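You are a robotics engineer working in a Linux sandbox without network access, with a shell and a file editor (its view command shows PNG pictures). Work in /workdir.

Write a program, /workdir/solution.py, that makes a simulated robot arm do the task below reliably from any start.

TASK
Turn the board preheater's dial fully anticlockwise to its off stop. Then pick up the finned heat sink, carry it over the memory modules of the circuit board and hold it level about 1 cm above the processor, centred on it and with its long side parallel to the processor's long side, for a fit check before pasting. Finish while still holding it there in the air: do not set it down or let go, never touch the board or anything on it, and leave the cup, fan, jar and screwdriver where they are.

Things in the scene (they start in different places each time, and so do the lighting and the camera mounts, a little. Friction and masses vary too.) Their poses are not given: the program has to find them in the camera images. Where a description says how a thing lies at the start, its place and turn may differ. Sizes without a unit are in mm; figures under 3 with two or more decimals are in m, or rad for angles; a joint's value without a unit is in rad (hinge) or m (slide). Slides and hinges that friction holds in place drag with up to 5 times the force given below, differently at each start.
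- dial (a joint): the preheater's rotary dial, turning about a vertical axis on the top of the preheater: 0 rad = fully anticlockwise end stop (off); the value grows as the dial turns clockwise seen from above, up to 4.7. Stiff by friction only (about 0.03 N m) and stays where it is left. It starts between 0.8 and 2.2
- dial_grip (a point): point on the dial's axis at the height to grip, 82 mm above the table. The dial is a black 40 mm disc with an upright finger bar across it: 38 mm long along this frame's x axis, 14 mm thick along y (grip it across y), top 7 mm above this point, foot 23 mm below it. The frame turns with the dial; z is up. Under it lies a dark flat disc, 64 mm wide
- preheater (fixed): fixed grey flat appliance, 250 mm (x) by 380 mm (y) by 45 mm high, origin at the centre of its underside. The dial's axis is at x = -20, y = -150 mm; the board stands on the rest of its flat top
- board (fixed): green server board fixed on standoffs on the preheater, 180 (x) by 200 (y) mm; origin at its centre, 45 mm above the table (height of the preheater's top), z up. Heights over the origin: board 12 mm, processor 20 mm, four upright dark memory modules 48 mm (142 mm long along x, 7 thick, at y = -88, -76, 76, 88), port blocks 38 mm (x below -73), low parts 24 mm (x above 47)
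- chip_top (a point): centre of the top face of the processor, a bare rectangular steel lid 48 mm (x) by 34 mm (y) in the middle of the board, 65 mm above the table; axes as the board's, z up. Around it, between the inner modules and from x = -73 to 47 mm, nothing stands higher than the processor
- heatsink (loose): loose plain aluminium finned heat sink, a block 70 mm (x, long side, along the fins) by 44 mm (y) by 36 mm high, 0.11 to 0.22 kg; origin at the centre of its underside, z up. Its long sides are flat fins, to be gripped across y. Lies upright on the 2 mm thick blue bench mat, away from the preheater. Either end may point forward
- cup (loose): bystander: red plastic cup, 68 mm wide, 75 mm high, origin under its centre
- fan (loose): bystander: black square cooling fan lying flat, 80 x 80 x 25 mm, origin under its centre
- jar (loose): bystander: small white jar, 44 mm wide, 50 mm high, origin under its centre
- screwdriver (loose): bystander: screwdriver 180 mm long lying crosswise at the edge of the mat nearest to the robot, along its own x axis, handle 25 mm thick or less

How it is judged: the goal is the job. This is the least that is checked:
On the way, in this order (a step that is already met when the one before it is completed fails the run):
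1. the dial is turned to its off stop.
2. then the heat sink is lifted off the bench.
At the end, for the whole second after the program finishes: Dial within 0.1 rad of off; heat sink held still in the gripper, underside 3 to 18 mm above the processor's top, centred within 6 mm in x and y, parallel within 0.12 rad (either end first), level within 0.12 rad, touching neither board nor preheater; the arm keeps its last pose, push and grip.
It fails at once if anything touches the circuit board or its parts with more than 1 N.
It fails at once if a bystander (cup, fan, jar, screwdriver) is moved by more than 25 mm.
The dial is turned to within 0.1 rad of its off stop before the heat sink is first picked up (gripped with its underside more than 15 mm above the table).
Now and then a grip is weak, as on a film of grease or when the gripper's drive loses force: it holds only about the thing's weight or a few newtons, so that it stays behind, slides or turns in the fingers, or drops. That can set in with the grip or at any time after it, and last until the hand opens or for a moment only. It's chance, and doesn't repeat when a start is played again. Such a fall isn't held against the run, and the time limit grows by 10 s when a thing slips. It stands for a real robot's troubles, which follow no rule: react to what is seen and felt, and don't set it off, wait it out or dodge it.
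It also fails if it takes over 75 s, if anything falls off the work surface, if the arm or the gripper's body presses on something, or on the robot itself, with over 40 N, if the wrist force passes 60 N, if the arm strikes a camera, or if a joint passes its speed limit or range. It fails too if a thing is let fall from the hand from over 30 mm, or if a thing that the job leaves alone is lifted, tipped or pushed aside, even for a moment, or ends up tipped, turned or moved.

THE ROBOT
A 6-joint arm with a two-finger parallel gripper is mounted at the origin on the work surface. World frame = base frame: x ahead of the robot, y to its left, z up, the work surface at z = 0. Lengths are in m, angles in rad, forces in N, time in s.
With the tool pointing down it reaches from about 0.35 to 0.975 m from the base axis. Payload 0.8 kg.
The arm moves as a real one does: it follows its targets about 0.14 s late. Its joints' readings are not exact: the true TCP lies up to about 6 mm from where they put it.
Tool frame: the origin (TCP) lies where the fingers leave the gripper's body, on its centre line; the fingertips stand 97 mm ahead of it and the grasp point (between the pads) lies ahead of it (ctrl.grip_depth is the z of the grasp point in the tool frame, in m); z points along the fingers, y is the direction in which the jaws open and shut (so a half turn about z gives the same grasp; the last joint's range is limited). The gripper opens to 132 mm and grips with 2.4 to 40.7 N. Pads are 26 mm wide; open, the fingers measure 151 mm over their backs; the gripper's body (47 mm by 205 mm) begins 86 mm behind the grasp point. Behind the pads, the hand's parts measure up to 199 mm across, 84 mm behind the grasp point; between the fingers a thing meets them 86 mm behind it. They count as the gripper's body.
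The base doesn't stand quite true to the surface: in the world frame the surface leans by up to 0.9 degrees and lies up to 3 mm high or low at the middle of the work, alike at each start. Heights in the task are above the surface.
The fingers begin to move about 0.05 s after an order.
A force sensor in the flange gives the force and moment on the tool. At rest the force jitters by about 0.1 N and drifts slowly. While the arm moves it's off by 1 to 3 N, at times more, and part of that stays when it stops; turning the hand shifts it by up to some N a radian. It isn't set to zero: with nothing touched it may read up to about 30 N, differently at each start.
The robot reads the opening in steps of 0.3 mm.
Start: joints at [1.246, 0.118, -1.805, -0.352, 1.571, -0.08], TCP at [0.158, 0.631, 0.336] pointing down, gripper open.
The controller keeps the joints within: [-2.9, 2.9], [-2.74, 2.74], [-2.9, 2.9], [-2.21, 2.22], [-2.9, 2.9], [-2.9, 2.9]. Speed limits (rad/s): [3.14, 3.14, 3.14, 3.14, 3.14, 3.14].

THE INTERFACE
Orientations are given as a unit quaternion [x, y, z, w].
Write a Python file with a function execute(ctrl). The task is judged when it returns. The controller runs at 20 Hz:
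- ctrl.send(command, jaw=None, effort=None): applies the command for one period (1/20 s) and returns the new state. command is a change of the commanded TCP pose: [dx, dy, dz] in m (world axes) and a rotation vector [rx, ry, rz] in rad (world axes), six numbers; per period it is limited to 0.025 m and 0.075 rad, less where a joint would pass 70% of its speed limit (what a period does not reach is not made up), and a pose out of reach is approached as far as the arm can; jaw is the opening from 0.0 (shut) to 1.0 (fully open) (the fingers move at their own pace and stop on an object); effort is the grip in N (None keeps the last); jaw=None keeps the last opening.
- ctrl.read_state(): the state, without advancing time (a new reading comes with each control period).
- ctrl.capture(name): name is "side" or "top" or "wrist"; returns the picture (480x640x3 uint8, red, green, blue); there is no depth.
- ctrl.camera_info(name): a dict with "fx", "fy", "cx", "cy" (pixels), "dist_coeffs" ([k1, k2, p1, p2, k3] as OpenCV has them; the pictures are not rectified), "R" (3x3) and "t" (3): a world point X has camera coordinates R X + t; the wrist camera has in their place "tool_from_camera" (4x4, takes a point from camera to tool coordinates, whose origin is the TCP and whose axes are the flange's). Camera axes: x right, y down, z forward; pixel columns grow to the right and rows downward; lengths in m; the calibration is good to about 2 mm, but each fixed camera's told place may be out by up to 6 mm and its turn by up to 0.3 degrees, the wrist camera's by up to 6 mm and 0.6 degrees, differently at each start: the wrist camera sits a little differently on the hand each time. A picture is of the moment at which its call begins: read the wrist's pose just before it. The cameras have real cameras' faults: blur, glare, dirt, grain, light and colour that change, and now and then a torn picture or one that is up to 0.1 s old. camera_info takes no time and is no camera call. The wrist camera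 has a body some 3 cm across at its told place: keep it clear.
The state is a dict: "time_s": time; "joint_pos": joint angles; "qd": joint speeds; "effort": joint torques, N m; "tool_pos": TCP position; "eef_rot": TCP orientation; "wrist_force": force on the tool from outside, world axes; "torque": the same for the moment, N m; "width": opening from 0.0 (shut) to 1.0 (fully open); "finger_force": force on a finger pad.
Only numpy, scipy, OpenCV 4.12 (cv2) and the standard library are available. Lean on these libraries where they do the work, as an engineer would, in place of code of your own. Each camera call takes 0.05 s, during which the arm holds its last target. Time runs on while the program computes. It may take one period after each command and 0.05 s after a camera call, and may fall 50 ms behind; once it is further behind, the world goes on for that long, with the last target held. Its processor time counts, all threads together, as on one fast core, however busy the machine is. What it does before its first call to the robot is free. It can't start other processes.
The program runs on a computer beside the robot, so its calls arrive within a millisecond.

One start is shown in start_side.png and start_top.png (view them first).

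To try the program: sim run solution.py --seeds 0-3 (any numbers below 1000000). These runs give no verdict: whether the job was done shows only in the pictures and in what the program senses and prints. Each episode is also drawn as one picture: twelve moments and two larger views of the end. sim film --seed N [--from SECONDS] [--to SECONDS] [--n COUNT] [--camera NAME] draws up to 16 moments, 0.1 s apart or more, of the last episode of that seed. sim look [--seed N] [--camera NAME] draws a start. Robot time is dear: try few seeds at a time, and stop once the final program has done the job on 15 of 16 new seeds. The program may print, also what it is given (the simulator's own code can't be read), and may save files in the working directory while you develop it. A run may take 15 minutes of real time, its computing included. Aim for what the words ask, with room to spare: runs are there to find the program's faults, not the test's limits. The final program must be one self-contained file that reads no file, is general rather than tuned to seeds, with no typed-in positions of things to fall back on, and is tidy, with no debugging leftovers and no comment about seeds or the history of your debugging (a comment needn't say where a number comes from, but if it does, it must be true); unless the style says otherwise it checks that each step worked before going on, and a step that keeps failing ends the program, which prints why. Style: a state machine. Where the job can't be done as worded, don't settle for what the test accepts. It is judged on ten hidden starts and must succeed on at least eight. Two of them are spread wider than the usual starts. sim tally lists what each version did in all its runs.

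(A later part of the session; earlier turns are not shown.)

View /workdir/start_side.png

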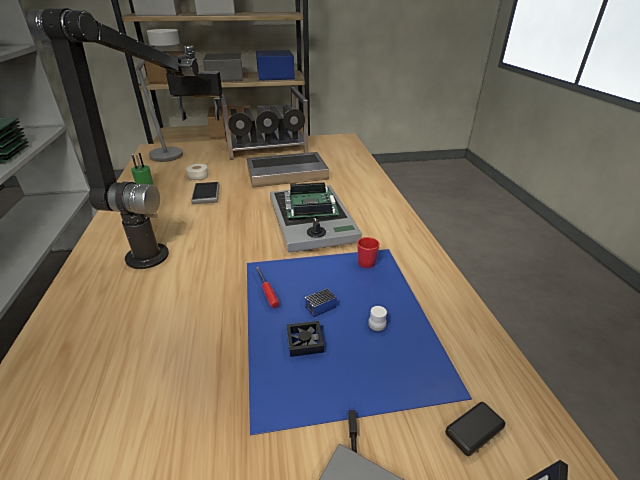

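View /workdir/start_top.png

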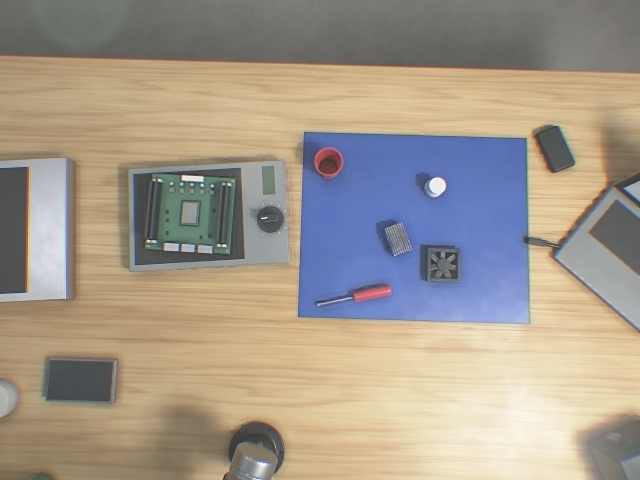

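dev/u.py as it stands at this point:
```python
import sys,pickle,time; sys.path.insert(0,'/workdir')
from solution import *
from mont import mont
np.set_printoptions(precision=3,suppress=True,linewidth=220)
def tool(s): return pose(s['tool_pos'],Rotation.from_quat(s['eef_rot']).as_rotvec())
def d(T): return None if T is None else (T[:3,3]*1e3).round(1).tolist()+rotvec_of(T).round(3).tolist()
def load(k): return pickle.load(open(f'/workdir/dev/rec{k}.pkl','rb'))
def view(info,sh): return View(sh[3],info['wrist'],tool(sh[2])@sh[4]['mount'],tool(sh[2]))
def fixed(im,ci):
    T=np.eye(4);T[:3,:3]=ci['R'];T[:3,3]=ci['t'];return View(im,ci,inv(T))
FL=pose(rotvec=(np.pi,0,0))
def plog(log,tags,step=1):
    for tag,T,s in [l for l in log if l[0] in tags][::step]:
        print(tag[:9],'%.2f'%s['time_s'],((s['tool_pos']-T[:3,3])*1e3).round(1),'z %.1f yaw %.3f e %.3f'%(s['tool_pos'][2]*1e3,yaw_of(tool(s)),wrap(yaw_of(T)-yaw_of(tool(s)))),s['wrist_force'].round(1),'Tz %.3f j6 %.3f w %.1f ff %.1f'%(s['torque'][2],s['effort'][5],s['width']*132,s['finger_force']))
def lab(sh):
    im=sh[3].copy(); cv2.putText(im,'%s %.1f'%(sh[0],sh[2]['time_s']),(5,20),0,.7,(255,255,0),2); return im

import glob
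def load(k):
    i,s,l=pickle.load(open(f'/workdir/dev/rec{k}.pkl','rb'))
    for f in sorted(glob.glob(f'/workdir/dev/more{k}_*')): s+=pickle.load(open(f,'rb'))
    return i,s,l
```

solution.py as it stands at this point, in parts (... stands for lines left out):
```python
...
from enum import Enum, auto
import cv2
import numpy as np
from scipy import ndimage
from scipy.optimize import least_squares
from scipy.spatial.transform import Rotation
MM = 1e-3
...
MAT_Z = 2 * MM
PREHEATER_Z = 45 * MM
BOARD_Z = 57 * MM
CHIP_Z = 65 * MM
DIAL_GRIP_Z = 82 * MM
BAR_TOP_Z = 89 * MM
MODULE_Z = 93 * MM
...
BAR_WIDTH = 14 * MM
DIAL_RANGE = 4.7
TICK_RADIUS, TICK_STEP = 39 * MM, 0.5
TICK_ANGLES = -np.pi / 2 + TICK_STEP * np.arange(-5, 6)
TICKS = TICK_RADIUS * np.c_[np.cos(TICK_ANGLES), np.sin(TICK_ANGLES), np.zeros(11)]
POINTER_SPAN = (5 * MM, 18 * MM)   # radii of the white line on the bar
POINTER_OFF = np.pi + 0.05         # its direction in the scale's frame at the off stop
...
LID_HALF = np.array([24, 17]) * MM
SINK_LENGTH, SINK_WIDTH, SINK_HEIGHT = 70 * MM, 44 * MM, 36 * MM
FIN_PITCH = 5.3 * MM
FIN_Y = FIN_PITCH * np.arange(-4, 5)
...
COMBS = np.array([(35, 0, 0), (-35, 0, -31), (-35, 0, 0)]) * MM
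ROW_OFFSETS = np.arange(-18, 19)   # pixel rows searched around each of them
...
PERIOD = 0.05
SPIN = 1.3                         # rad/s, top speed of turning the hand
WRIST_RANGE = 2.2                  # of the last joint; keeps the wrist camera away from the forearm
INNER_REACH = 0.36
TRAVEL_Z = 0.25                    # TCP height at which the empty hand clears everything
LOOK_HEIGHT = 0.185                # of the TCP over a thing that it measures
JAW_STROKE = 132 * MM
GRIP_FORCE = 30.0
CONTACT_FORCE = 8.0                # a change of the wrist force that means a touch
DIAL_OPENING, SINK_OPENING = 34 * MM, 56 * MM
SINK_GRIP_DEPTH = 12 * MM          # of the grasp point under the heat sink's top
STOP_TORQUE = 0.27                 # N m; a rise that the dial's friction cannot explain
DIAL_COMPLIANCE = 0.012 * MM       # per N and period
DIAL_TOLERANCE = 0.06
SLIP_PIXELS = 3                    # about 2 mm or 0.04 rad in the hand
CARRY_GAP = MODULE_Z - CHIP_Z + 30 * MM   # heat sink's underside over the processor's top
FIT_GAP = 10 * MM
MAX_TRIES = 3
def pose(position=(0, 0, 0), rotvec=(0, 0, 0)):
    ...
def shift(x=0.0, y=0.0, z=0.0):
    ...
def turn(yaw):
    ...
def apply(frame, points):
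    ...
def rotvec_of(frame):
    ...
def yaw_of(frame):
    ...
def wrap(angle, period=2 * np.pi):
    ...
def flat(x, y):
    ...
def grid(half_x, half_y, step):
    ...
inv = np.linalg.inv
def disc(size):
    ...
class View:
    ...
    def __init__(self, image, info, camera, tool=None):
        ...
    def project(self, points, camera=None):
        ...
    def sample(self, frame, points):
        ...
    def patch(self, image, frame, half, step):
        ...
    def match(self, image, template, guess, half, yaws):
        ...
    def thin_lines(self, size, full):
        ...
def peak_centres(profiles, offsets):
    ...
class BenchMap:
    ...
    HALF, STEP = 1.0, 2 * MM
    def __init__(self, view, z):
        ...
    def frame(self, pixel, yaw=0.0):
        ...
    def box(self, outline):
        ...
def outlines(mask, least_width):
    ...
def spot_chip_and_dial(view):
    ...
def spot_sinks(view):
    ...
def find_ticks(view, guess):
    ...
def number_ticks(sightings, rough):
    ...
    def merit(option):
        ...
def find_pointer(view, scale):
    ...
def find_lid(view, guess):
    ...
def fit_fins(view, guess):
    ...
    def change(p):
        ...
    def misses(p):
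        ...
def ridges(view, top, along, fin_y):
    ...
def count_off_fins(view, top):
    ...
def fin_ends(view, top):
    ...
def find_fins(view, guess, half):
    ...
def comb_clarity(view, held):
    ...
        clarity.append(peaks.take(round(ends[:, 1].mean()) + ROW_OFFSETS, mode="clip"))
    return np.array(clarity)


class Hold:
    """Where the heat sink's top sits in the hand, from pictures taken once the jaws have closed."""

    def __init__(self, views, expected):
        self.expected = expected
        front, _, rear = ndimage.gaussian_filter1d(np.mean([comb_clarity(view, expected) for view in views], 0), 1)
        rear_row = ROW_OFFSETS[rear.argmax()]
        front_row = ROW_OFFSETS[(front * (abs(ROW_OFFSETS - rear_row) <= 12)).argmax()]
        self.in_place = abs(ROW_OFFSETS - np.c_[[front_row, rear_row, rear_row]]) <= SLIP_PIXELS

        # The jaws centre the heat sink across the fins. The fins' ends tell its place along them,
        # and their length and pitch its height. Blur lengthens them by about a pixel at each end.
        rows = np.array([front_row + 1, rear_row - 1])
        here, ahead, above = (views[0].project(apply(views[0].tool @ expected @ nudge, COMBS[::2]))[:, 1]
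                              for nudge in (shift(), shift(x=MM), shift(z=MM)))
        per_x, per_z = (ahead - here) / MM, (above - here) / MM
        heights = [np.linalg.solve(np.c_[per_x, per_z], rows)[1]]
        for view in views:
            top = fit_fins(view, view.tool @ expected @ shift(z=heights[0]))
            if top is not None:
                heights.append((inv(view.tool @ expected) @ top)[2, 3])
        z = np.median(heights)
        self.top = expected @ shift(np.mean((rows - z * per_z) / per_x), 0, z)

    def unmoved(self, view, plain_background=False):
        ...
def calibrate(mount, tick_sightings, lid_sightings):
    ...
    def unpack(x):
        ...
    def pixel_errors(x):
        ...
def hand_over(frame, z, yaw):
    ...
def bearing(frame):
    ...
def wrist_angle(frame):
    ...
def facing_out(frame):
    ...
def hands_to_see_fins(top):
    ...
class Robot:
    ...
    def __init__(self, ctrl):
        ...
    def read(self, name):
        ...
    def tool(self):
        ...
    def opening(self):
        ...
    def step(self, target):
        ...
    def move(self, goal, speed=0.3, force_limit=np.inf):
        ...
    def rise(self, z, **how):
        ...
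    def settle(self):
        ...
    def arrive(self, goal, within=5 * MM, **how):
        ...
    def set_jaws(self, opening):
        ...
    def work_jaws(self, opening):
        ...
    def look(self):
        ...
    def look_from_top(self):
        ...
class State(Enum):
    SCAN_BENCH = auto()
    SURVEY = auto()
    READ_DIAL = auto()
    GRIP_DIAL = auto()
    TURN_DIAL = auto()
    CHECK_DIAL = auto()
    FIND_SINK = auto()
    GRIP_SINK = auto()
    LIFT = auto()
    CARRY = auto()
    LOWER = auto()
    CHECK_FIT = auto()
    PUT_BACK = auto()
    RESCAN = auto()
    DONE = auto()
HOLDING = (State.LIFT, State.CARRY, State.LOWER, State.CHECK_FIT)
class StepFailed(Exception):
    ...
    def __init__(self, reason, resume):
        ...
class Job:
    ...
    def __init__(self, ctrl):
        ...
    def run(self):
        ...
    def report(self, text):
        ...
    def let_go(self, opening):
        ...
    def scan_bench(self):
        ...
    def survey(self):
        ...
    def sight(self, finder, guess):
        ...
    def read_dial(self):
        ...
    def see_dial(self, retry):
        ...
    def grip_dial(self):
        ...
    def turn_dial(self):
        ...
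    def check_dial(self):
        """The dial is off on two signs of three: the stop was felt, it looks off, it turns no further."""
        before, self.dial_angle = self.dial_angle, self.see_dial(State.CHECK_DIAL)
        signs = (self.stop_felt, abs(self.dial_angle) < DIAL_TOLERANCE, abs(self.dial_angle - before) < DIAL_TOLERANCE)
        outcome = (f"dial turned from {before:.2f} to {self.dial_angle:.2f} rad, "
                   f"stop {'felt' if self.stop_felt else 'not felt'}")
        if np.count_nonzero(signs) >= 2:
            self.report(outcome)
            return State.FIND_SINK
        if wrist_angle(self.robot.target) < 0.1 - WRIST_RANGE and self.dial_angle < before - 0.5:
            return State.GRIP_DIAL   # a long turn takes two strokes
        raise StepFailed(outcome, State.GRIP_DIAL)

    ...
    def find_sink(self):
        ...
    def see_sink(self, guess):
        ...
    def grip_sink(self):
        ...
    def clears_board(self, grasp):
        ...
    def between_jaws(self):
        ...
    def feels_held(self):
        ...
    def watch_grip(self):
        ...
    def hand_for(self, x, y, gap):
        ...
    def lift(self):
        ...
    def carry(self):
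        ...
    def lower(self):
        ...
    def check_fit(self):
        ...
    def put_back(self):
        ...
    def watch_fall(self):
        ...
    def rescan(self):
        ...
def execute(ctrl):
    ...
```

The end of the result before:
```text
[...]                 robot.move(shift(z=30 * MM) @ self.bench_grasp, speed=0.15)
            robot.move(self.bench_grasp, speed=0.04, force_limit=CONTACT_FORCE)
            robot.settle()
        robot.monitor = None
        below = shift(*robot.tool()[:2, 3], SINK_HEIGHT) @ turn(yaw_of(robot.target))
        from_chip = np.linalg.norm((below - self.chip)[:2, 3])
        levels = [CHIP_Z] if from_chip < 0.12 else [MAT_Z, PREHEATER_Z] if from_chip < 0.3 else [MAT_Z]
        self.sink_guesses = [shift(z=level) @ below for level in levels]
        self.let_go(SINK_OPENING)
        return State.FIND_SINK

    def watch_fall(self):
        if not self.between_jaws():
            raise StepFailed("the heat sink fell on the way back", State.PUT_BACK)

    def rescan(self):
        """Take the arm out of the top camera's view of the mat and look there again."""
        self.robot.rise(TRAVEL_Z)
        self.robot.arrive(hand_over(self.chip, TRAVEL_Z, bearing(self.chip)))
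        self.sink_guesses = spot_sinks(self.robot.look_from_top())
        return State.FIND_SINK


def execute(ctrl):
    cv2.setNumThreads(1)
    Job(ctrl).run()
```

```bash
cd /workdir; python3 - <<'E'
s=open('solution.py').read()
for a,b in [('"""The dial is off on two signs of three: the stop was felt, it looks off, it turns no further."""','"""Near off, two signs of three must agree: the stop was felt, it reads off, it turns no further."""'),
("if np.count_nonzero(signs) >= 2:","if np.count_nonzero(signs) >= 2 and abs(self.dial_angle) < TICK_STEP + DIAL_TOLERANCE:"),
("""    def __init__(self, views, expected):
""","""    def __init__(self, views, expected):
"""),
]:
    assert a in s,a; s=s.replace(a,b)
open('solution.py','w').write(s)
E
cat > dev/a18.py <<'E'
from u import *
info,shots,log=load(2); J=shots[-1][4]; v=view(info,[s for s in shots if s[0]=='find_sink'][-1]); t=find_fins(v,J['sink'],.08)
for n,T in(('stored',J['sink']),('new',t)): print(n,np.median(ridges(v,T,np.arange(-30,31)*MM,FIN_PITCH*np.arange(-6,7)),0).round())
E
python3 dev/a18.py; sed -n '1,/^# -* robot/p' solution.py
```

```text
stored [ 1.  1. -0. 78. 93. 79. 89. 79. 79. 48. 48. 65. -7.]
new [ 1.  1. 79. 92. 80. 89. 77. 78. 47. 50. 68. -4.  1.]
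"""Turn the preheater off, then hold the heat sink just above the processor.

The top camera tells roughly where things are. The wrist camera, whose mount is
calibrated on the dial's scale, measures them and watches the heat sink in the
hand. The job itself is the state machine in class Job.

Poses are 4x4 matrices; units are m, rad, N and s.
"""
from enum import Enum, auto

import cv2
import numpy as np
from scipy import ndimage
from scipy.optimize import least_squares
from scipy.spatial.transform import Rotation

MM = 1e-3

# Heights above the work surface.
MAT_Z = 2 * MM
PREHEATER_Z = 45 * MM
BOARD_Z = 57 * MM
CHIP_Z = 65 * MM
DIAL_GRIP_Z = 82 * MM
BAR_TOP_Z = 89 * MM
MODULE_Z = 93 * MM

# The dial. The frame of its scale of white ticks lies on its axis, with the preheater's axes.
BAR_WIDTH = 14 * MM
DIAL_RANGE = 4.7
TICK_RADIUS, TICK_STEP = 39 * MM, 0.5
TICK_ANGLES = -np.pi / 2 + TICK_STEP * np.arange(-5, 6)
TICKS = TICK_RADIUS * np.c_[np.cos(TICK_ANGLES), np.sin(TICK_ANGLES), np.zeros(11)]
POINTER_SPAN = (5 * MM, 18 * MM)   # radii of the white line on the bar
POINTER_OFF = np.pi + 0.05         # its direction in the scale's frame at the off stop

# The processor and the heat sink, each in a frame at the centre of its top.
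LID_HALF = np.array([24, 17]) * MM
SINK_LENGTH, SINK_WIDTH, SINK_HEIGHT = 70 * MM, 44 * MM, 36 * MM
FIN_PITCH = 5.3 * MM
FIN_Y = FIN_PITCH * np.arange(-4, 5)
# Edges that look like combs in the hand: front fin ends, rear of the base plate, rear fin ends.
COMBS = np.array([(35, 0, 0), (-35, 0, -31), (-35, 0, 0)]) * MM
ROW_OFFSETS = np.arange(-18, 19)   # pixel rows searched around each of them

# How the job is done.
PERIOD = 0.05
SPIN = 1.3                         # rad/s, top speed of turning the hand
WRIST_RANGE = 2.2                  # of the last joint; keeps the wrist camera away from the forearm
INNER_REACH = 0.36
TRAVEL_Z = 0.25                    # TCP height at which the empty hand clears everything
LOOK_HEIGHT = 0.185                # of the TCP over a thing that it measures
JAW_STROKE = 132 * MM
GRIP_FORCE = 30.0
CONTACT_FORCE = 8.0                # a change of the wrist force that means a touch
DIAL_OPENING, SINK_OPENING = 34 * MM, 56 * MM
SINK_GRIP_DEPTH = 12 * MM          # of the grasp point under the heat sink's top
STOP_TORQUE = 0.27                 # N m; a rise that the dial's friction cannot explain
DIAL_COMPLIANCE = 0.012 * MM       # per N and period
DIAL_TOLERANCE = 0.06
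SLIP_PIXELS = 3                    # about 2 mm or 0.04 rad in the hand
CARRY_GAP = MODULE_Z - CHIP_Z + 30 * MM   # heat sink's underside over the processor's top
FIT_GAP = 10 * MM
MAX_TRIES = 3


# ---------------------------------------------------------------- geometry

def pose(position=(0, 0, 0), rotvec=(0, 0, 0)):
    matrix = np.eye(4)
    matrix[:3, :3] = cv2.Rodrigues(np.array(rotvec, float))[0]
    matrix[:3, 3] = position
    return matrix


def shift(x=0.0, y=0.0, z=0.0):
    return pose((x, y, z))


def turn(yaw):
    return pose(rotvec=(0, 0, yaw))


def apply(frame, points):
    return np.asarray(points) @ frame[:3, :3].T + frame[:3, 3]


def rotvec_of(frame):
    return Rotation.from_matrix(frame[:3, :3]).as_rotvec()


def yaw_of(frame):
    return np.arctan2(frame[1, 0], frame[0, 0])


def wrap(angle, period=2 * np.pi):
    return (angle + period / 2) % period - period / 2


def flat(x, y):
    """Points of a frame's xy plane, from arrays that broadcast together."""
    return np.stack(np.broadcast_arrays(x, y, 0.0), axis=-1)


def grid(half_x, half_y, step):
    """The x and y of each pixel of a patch centred on a frame's origin."""
    nx, ny = round(half_x / step), round(half_y / step)
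    return np.meshgrid(np.arange(-nx, nx + 1) * step, np.arange(-ny, ny + 1) * step)


inv = np.linalg.inv


# ------------------------------------------------------------------ vision

def disc(size):
    return cv2.getStructuringElement(cv2.MORPH_ELLIPSE, (size, size))


class View:
    """An undistorted picture and the pose it was taken from."""

    def __init__(self, image, info, camera, tool=None):
        self.matrix = np.array([[info["fx"], 0, info["cx"]], [0, info["fy"], info["cy"]], [0, 0, 1]])
        self.rgb = cv2.undistort(image, self.matrix, np.array(info["dist_coeffs"])).astype(np.float32)
        # Bare metal and white paint stand out best from the mat and the board in red.
        self.red = cv2.GaussianBlur(self.rgb[..., 0], (0, 0), 0.7)
        self.camera = camera
        self.tool = tool

    def project(self, points, camera=None):
        rays = apply(inv(self.camera if camera is None else camera), points) @ self.matrix.T
        return rays[..., :2] / rays[..., 2:]

    def sample(self, frame, points):
        """Brightness at points given in a frame."""
        pixels = self.project(apply(frame, points))
        return ndimage.map_coordinates(self.red, [pixels[..., 1], pixels[..., 0]], order=1, mode="nearest")

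    def patch(self, image, frame, half, step):
        """The image resampled on a square of a frame's xy plane, laid out as grid() is."""
        n = round(half / step)
        plane = self.matrix @ (inv(self.camera) @ frame)[:3, [0, 1, 3]]
        scale = np.array([[step, 0, -n * step], [0, step, -n * step], [0, 0, 1]])
        return cv2.warpPerspective(image, plane @ scale, (2 * n + 1, 2 * n + 1),
                                   flags=cv2.INTER_LINEAR | cv2.WARP_INVERSE_MAP)

    def match(self, image, template, guess, half, yaws):
        """Best frame in the plane of guess for a template of 1 mm per pixel."""
        template = (template - template.mean()).astype(np.float32)
        best_score, best = -np.inf, guess
        for yaw in yaws:
            frame = guess @ turn(yaw)
            scores = cv2.matchTemplate(self.patch(image, frame, half, MM), template, cv2.TM_CCORR)
            _, score, _, at = cv2.minMaxLoc(scores)
            if score > best_score:
                offset = (np.array(at) - (np.array(scores.shape[::-1]) - 1) / 2) * MM
                best_score, best = score, frame @ shift(*offset)
        return best

    def thin_lines(self, size, full):
        """Bright marks narrower than size pixels, from 0 to 1 at a contrast of about full."""
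        return np.tanh(cv2.morphologyEx(self.red, cv2.MORPH_TOPHAT, disc(size)) / full)


def peak_centres(profiles, offsets):
    """Centre and height of the main peak of each profile (along the last axis)."""
    top = profiles.argmax(-1)[..., None]
    index = np.arange(len(offsets))
    floor = np.maximum(np.where(index <= top, profiles, np.inf).min(-1),
                       np.where(index >= top, profiles, np.inf).min(-1))
    height = profiles.max(-1) - floor
    weight = np.maximum(profiles - (floor + height / 2)[..., None], 0)
    run = np.cumsum(weight == 0, axis=-1)
    weight = weight * (run == np.take_along_axis(run, top, -1)) + 1e-9
    return weight @ offsets / weight.sum(-1), height


class BenchMap:
    """The top camera's picture as a map of the arm's reach at one height."""
    HALF, STEP = 1.0, 2 * MM

    def __init__(self, view, z):
        self.z = z
        self.rgb = view.patch(cv2.GaussianBlur(view.rgb, (0, 0), 1.0), shift(z=z), self.HALF, self.STEP) + 1

    def frame(self, pixel, yaw=0.0):
        return shift(*(np.array(pixel) * self.STEP - self.HALF), self.z) @ turn(yaw)

    def box(self, outline):
        """Frame (x along the long side), length and width of an outline."""
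        centre, (a, b), degrees = cv2.minAreaRect(outline)
        yaw = np.radians(degrees if a >= b else degrees + 90)
        return self.frame(centre, yaw), max(a, b) * self.STEP, min(a, b) * self.STEP


def outlines(mask, least_width):
    mask = cv2.morphologyEx(np.uint8(mask), cv2.MORPH_OPEN, disc(least_width))
    return cv2.findContours(mask, cv2.RETR_EXTERNAL, cv2.CHAIN_APPROX_SIMPLE)[0]


def spot_chip_and_dial(view):
    """Rough frames of the processor and of the dial's scale from the top camera, or None."""
    bench = BenchMap(view, BOARD_Z)
    red, green, blue = cv2.split(bench.rgb)
    # Glare can all but bleach the board, so take the greenest place of its size, however pale.
    greenness = green - np.maximum(0.7 * red + 0.3 * blue, 0.2 * red + 0.8 * blue)
    greenness -= max(0, np.percentile(greenness[green > 10], 75))   # the light's own cast
    _, most, _, centre = cv2.minMaxLoc(cv2.blur(cv2.blur(np.clip(greenness, 0, 12), (85, 85)), (31, 31)))
    if most < 0.5:
        return None

    # Its edges and memory modules give its axes, up to a quarter turn.
    patch = np.sqrt(view.patch(view.red, bench.frame(centre), 0.11, bench.STEP))
    slope = ndimage.gaussian_filter(patch, 1.5, (0, 1)) + 1j * ndimage.gaussian_filter(patch, 1.5, (1, 0))
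    board = bench.frame(centre, np.angle(np.sum(abs(slope) * np.exp(4j * np.angle(slope)))) / 4)

    # The dial is a dark spot with grey all around it, beside the board.
    x, y = grid(0.3, 0.3, bench.STEP)
    near = view.patch(view.rgb, board, 0.3, bench.STEP)
    grey = cv2.blur(near.min(-1), (3, 3))
    around = [np.roll(grey, (round(20 * np.sin(a)), round(20 * np.cos(a))), (0, 1))
              for a in np.arange(12) * np.pi / 6]
    contrast = np.sort(around, axis=0)[2] / (cv2.blur(near.max(-1), (15, 15)) + 10)
    contrast[(np.hypot(x, y) < 0.135) | (np.hypot(x, y) > 0.26)] = 0
    at = np.unravel_index(contrast.argmax(), contrast.shape)
    if contrast[at] < 1.0:
        return None
    axes = turn(np.round(np.arctan2(x[at], -y[at]) / (np.pi / 2)) * np.pi / 2)
    return board @ shift(z=CHIP_Z - BOARD_Z) @ axes, board @ shift(x[at], y[at], PREHEATER_Z - BOARD_Z) @ axes


def spot_sinks(view):
    """Rough top frames of the things on the mat that may be the heat sink, likeliest first."""
    bench = BenchMap(view, MAT_Z + SINK_HEIGHT)
    red, green, blue = cv2.split(bench.rgb)
    blueness = (blue - red) / (blue + red)
    mats = outlines(blueness > 0.15, 5)
    if not mats:
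        return []
    mat = np.zeros(red.shape, np.uint8)
    cv2.fillConvexPoly(mat, cv2.convexHull(max(mats, key=cv2.contourArea)), 1)
    grey = (mat > 0) & (blueness < 0.55 * np.median(blueness[mat > 0])) & (red < 1.3 * green)
    boxes = [bench.box(outline) for outline in outlines(grey, 7)]
    fringe = 10 * MM   # its sides and blur add to its outline
    boxes.sort(key=lambda box: abs(box[1] - fringe - SINK_LENGTH) + abs(box[2] - fringe - SINK_WIDTH))
    return [frame for frame, _, width in boxes if width > SINK_WIDTH / 2]


def find_ticks(view, guess):
    """The scale's frame, the ticks that are seen and their pixels, or None."""
    x, y = grid(48 * MM, 48 * MM, MM)
    template = np.zeros(x.shape)
    for c, s in TICKS[:, :2] / TICK_RADIUS:
        template += np.exp(-((x * c + y * s - TICK_RADIUS) / (4 * MM)) ** 2 - ((y * c - x * s) / (1.5 * MM)) ** 2)
    template -= ndimage.gaussian_filter(template, 3)
    frame = view.match(view.thin_lines(9, 15), template, guess, 80 * MM, np.linspace(-0.5, 0.5, 19) * TICK_STEP)

    along, across = np.linspace(-6.5, 6.5, 53) * MM, np.linspace(-3.5, 3.5, 29) * MM
    seen, found = [], []
    for tick, angle in zip(TICKS, TICK_ANGLES):
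        local = shift(*tick) @ turn(angle)
        profile = view.sample(frame @ local, flat(along[18:35, None], across)).mean(0)
        side, height = peak_centres(profile, across)
        left, on, right = view.sample(frame @ local, flat(along, side + np.c_[[-2.5, 0, 2.5]] * MM))
        radial, length_height = peak_centres(ndimage.gaussian_filter1d(on - (left + right) / 2, 2), along)
        if height > 6 and length_height > 0.6 * height:
            seen.append(tick)
            found.append(apply(local, (radial, side, 0)))
    if len(seen) < 6:
        return None
    seen, found = np.array(seen), np.array(found)
    _, agree = cv2.estimateAffinePartial2D(seen[:, :2] / MM, found[:, :2] / MM, ransacReprojThreshold=0.8)
    agree = agree.ravel() > 0
    if agree.sum() < 6:
        return None
    return frame, seen[agree], view.project(apply(frame, found[agree]))


def number_ticks(sightings, rough):
    """The sightings again, with the scale turned by whole ticks so that the most ticks are seen.

    One picture cannot tell this when the dial's bar hides an end of the scale.
    """
    def merit(option):
        return sum(len(points) - 2 * yaw_of(inv(rough) @ frame) ** 2 for _, frame, points, _ in option)

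    return max(([(view, *found) for view, frame, _, _ in sightings
                 if (found := find_ticks(view, frame @ turn(steps * TICK_STEP)))]
                for steps in (-1, 0, 1)), key=merit)


def find_pointer(view, scale):
    """Direction of the white line on the dial's bar in the scale's frame, or None."""
    top = scale @ shift(z=BAR_TOP_Z - PREHEATER_Z)
    along = np.linspace(POINTER_SPAN[0] + MM, POINTER_SPAN[1] - MM, 12)
    strip = flat(along, np.c_[[-3, 0, 3]] * MM)
    angles = np.radians(np.arange(-180, 180))
    values = view.sample(top, np.array([apply(turn(a), strip) for a in angles]))
    contrast = np.percentile(values[:, 1] - np.maximum(values[:, 0], values[:, 2]), 30, axis=-1)
    best = contrast.argmax()
    if contrast[best] < 12:
        return None
    return wrap(angles[best] + peak_centres(np.roll(contrast, 180 - best)[160:201], angles[160:201])[0])


def find_lid(view, guess):
    """The frame of the processor's lid, its corners and their pixels, or None."""
    x, y = grid(*(LID_HALF + 5 * MM), MM)
    outside = np.maximum(abs(x) - LID_HALF[0], abs(y) - LID_HALF[1]) / (1.5 * MM)
    detail = np.tanh((view.red - cv2.GaussianBlur(view.red, (0, 0), 6)) / 15)
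    frame = view.match(detail, -outside * np.exp(-outside ** 2 / 2), guess, 85 * MM, np.arange(-0.3, 0.3, 0.03))

    across = np.linspace(-2.5, 2.5, 21) * MM
    lines = []
    for side in range(4):
        edge = turn(side * np.pi / 2) @ shift(LID_HALF[side % 2])
        along = np.linspace(-0.85, 0.85, 20) * LID_HALF[1 - side % 2]
        inner, outer = (view.sample(frame @ edge, flat(across + d, along[:, None])) for d in (-0.5 * MM, 0.5 * MM))
        offset, height = peak_centres(ndimage.uniform_filter1d(inner - outer, 3, axis=0), across)
        points = apply(edge, flat(offset, along))[height > 4, :2]
        if len(points) < 12:
            return None
        dx, dy, x0, y0 = cv2.fitLine(np.float32(points / MM), cv2.DIST_HUBER, 0.2, 0.01, 0.001).ravel()
        line = np.array([-dy, dx, (dy * x0 - dx * y0) * MM])
        if np.median(abs(points @ line[:2] + line[2])) > 0.3 * MM:
            return None
        lines.append(line)
    crossings = np.cross(lines, np.roll(lines, -1, axis=0))
    found = flat(*(crossings[:, :2] / crossings[:, 2:]).T)
    corners = flat(*(LID_HALF * [(1, 1), (-1, 1), (-1, -1), (1, -1)]).T)
    if abs(found - found.mean(0) - corners).max() > 2 * MM:
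        return None
    return frame @ shift(*found.mean(0)), corners, view.project(apply(frame, found))


def fit_fins(view, guess):
    """Refine the heat sink's top frame on its nine fins, except along them; None if they are not there."""
    along = np.linspace(-24, 28, 14) * MM
    across = np.linspace(-0.55, 0.55, 23) * FIN_PITCH
    points = flat(along[:, None, None], FIN_Y[:, None] + across)
    profiles = sum(view.sample(guess @ shift(d), points) for d in (-MM, 0, MM)) / 3
    offset, height = peak_centres(profiles, across)
    clear = height > max(5, 0.2 * np.median(height))
    if clear[:, 1:-1].mean(0).min() < 0.4:
        return None
    fin_y = np.broadcast_to(FIN_Y, clear.shape)[clear]
    eye = (inv(guess) @ view.camera)[:3, 3]
    seen = flat(along[:, None], FIN_Y + offset)[clear]

    def change(p):
        return pose((p[1] * eye[0] / eye[2], p[0], p[1]), (0, p[2], p[3]))

    def misses(p):
        back = inv(change(p))
        origin = apply(back, eye)
        rays = apply(back, seen) - origin
        return (origin[1] - rays[:, 1] * origin[2] / rays[:, 2] - fin_y) / MM

    fit = least_squares(misses, np.zeros(4), loss="soft_l1", f_scale=0.1, x_scale=(MM, MM, 0.02, 0.02), ftol=1e-4)
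    return guess @ change(fit.x) if np.median(abs(fit.fun)) < 0.3 else None


def ridges(view, top, along, fin_y):
    """How much brighter than the gaps beside them lines along x of the heat sink's top frame are."""
    left, on, right = (view.sample(top, flat(along[:, None], fin_y + d * FIN_PITCH)) for d in (-0.5, 0, 0.5))
    return on - (left + right) / 2


def count_off_fins(view, top):
    """The frame moved across by whole fins so that it covers all of them."""
    slots = FIN_PITCH * np.arange(-6, 7)
    strength = np.sqrt(np.median(ridges(view, top, np.arange(-30, 31) * MM, slots), axis=0).clip(0))
    return top @ shift(y=slots[np.convolve(strength, np.ones(len(FIN_Y)), "same").argmax()])


def fin_ends(view, top):
    """Where the stripes of the fins begin and end along x of the heat sink's top frame."""
    along = np.arange(-50, 50.1, 0.25) * MM
    stripes = ndimage.gaussian_filter1d(np.median(ridges(view, top, along, FIN_Y[1:-1]), axis=1), 2)
    runs, _ = ndimage.label(stripes > 0.25 * np.median(stripes[abs(along) < 30 * MM]))
    run = along[runs == runs[len(along) // 2]]
    return run[0], run[-1]


def find_fins(view, guess, half):
    """The top frame of the upright heat sink within half of guess and near its plane, or None."""
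    x, y = grid(SINK_LENGTH / 2 + 4 * MM, SINK_WIDTH / 2 + 6 * MM, MM)
    template = np.cos(2 * np.pi * y / FIN_PITCH) * (abs(x) <= SINK_LENGTH / 2) * (abs(y) <= 4.75 * FIN_PITCH)
    top = view.match(view.thin_lines(13, 40), template, guess, half, np.linspace(-np.pi / 2, np.pi / 2, 81))
    for _ in range(2):
        top = fit_fins(view, count_off_fins(view, top))
        if top is None:
            return None
        rear, front = fin_ends(view, top)
        top = top @ shift((rear + front) / 2)
    return top if abs(front - rear - SINK_LENGTH) < 6 * MM else None


def comb_clarity(view, held):
    """How clearly each of COMBS shows at ROW_OFFSETS from its place with the heat sink at held.

    A comb is a row where the stripes of the fins' pitch change sharply; grain gives about 1 or less.
    """
    clarity = []
    for comb in COMBS:
        ends = view.project(apply(view.tool @ held, comb + flat(0, FIN_Y[[0, -1]])))
        columns = np.arange(round(ends[:, 0].min()), round(ends[:, 0].max()))
        phase = np.linspace(0, 2 * np.pi * (len(FIN_Y) - 1), len(columns), endpoint=False)
        stripes = np.exp(1j * np.outer((1, 2), phase)) @ np.sqrt(view.rgb[:, columns])
        change = np.linalg.norm(ndimage.gaussian_filter1d(stripes, 1.5, axis=0, order=1), axis=(1, 2))
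        peaks = ndimage.white_tophat(change, 11) / np.median(change)
        peaks[peaks < ndimage.maximum_filter1d(peaks, 5)] = 0
        clarity.append(peaks.take(round(ends[:, 1].mean()) + ROW_OFFSETS, mode="clip"))
    return np.array(clarity)


class Hold:
    """Where the heat sink's top sits in the hand, from pictures taken once the jaws have closed."""

    def __init__(self, views, expected):
        self.expected = expected
        front, _, rear = ndimage.gaussian_filter1d(np.mean([comb_clarity(view, expected) for view in views], 0), 1)
        rear_row = ROW_OFFSETS[rear.argmax()]
        front_row = ROW_OFFSETS[(front * (abs(ROW_OFFSETS - rear_row) <= 12)).argmax()]
        self.in_place = abs(ROW_OFFSETS - np.c_[[front_row, rear_row, rear_row]]) <= SLIP_PIXELS

        # The jaws centre the heat sink across the fins. The fins' ends tell its place along them,
        # and their length and pitch its height. Blur lengthens them by about a pixel at each end.
        rows = np.array([front_row + 1, rear_row - 1])
        here, ahead, above = (views[0].project(apply(views[0].tool @ expected @ nudge, COMBS[::2]))[:, 1]
                              for nudge in (shift(), shift(x=MM), shift(z=MM)))
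        per_x, per_z = (ahead - here) / MM, (above - here) / MM
        heights = [np.linalg.solve(np.c_[per_x, per_z], rows)[1]]
        for view in views:
            top = fit_fins(view, view.tool @ expected @ shift(z=heights[0]))
            if top is not None:
                heights.append((inv(view.tool @ expected) @ top)[2, 3])
        z = np.median(heights)
        self.top = expected @ shift(np.mean((rows - z * per_z) / per_x), 0, z)

    def unmoved(self, view, plain_background=False):
        """Whether the combs show where they were. Any one may fade for a while, and clutter adds others."""
        clarity = comb_clarity(view, self.expected)
        here, elsewhere = (clarity * self.in_place).max(1), (clarity * ~self.in_place).max(1)
        missing = here < (1.2, 1.2, 2.0)
        displaced = elsewhere > np.maximum(2.5, 2 * here)
        front, base, rear = range(3)
        if plain_background and (displaced[rear] or missing[base] and displaced[base] and here[front] < 2.5):
            return False
        return not (missing[front] and displaced[front] or missing[rear] and missing.sum() >= 2)


def calibrate(mount, tick_sightings, lid_sightings):
    """Fit the wrist camera's mount and the frames of scale and processor to all sightings.

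    A sighting is (view, rough frame, model points, pixels). The last result is the pixel error.
    """
    sightings = tick_sightings + lid_sightings
    sigma = np.r_[[3.5 * MM] * 3, [0.006] * 3,        # mount
                  [50 * MM] * 3, 0.01, 0.01, 0.5,     # scale
                  50 * MM, 50 * MM, 0.5,              # processor, in a plane parallel to the scale's
                  np.tile([0.6 * MM] * 3 + [0.002] * 3, len(sightings))]   # errors of the arm's readings
    scale_guess = tick_sightings[0][1]
    chip_on_scale = inv(scale_guess) @ lid_sightings[0][1]

    def unpack(x):
        p = x * sigma
        scale = scale_guess @ pose(p[6:9], p[9:12])
        chip = scale @ chip_on_scale @ shift(p[12], p[13]) @ turn(p[14])
        return mount @ pose(p[:3], p[3:6]), scale, chip, p[15:].reshape(-1, 6)

    def pixel_errors(x):
        camera, scale, chip, slops = unpack(x)
        errors = []
        for i, ((view, _, points, pixels), slop) in enumerate(zip(sightings, slops)):
            is_lid = i >= len(tick_sightings)
            eye = view.tool @ pose(slop[:3], slop[3:]) @ camera
            error = view.project(apply(chip if is_lid else scale, points), eye) - pixels
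            if is_lid:   # glare swells the lid, so its centre counts for more than its outline
                error = 0.25 * error.mean(0) + 0.1 * error
            errors.append(error.ravel())
        return np.concatenate(errors)

    fit = least_squares(lambda x: np.r_[pixel_errors(x) / 0.3, x], np.zeros(len(sigma)), method="lm", ftol=1e-4)
    return *unpack(fit.x)[:3], np.sqrt(np.mean(pixel_errors(fit.x) ** 2))


# ------------------------------------------------------------------- robot
```

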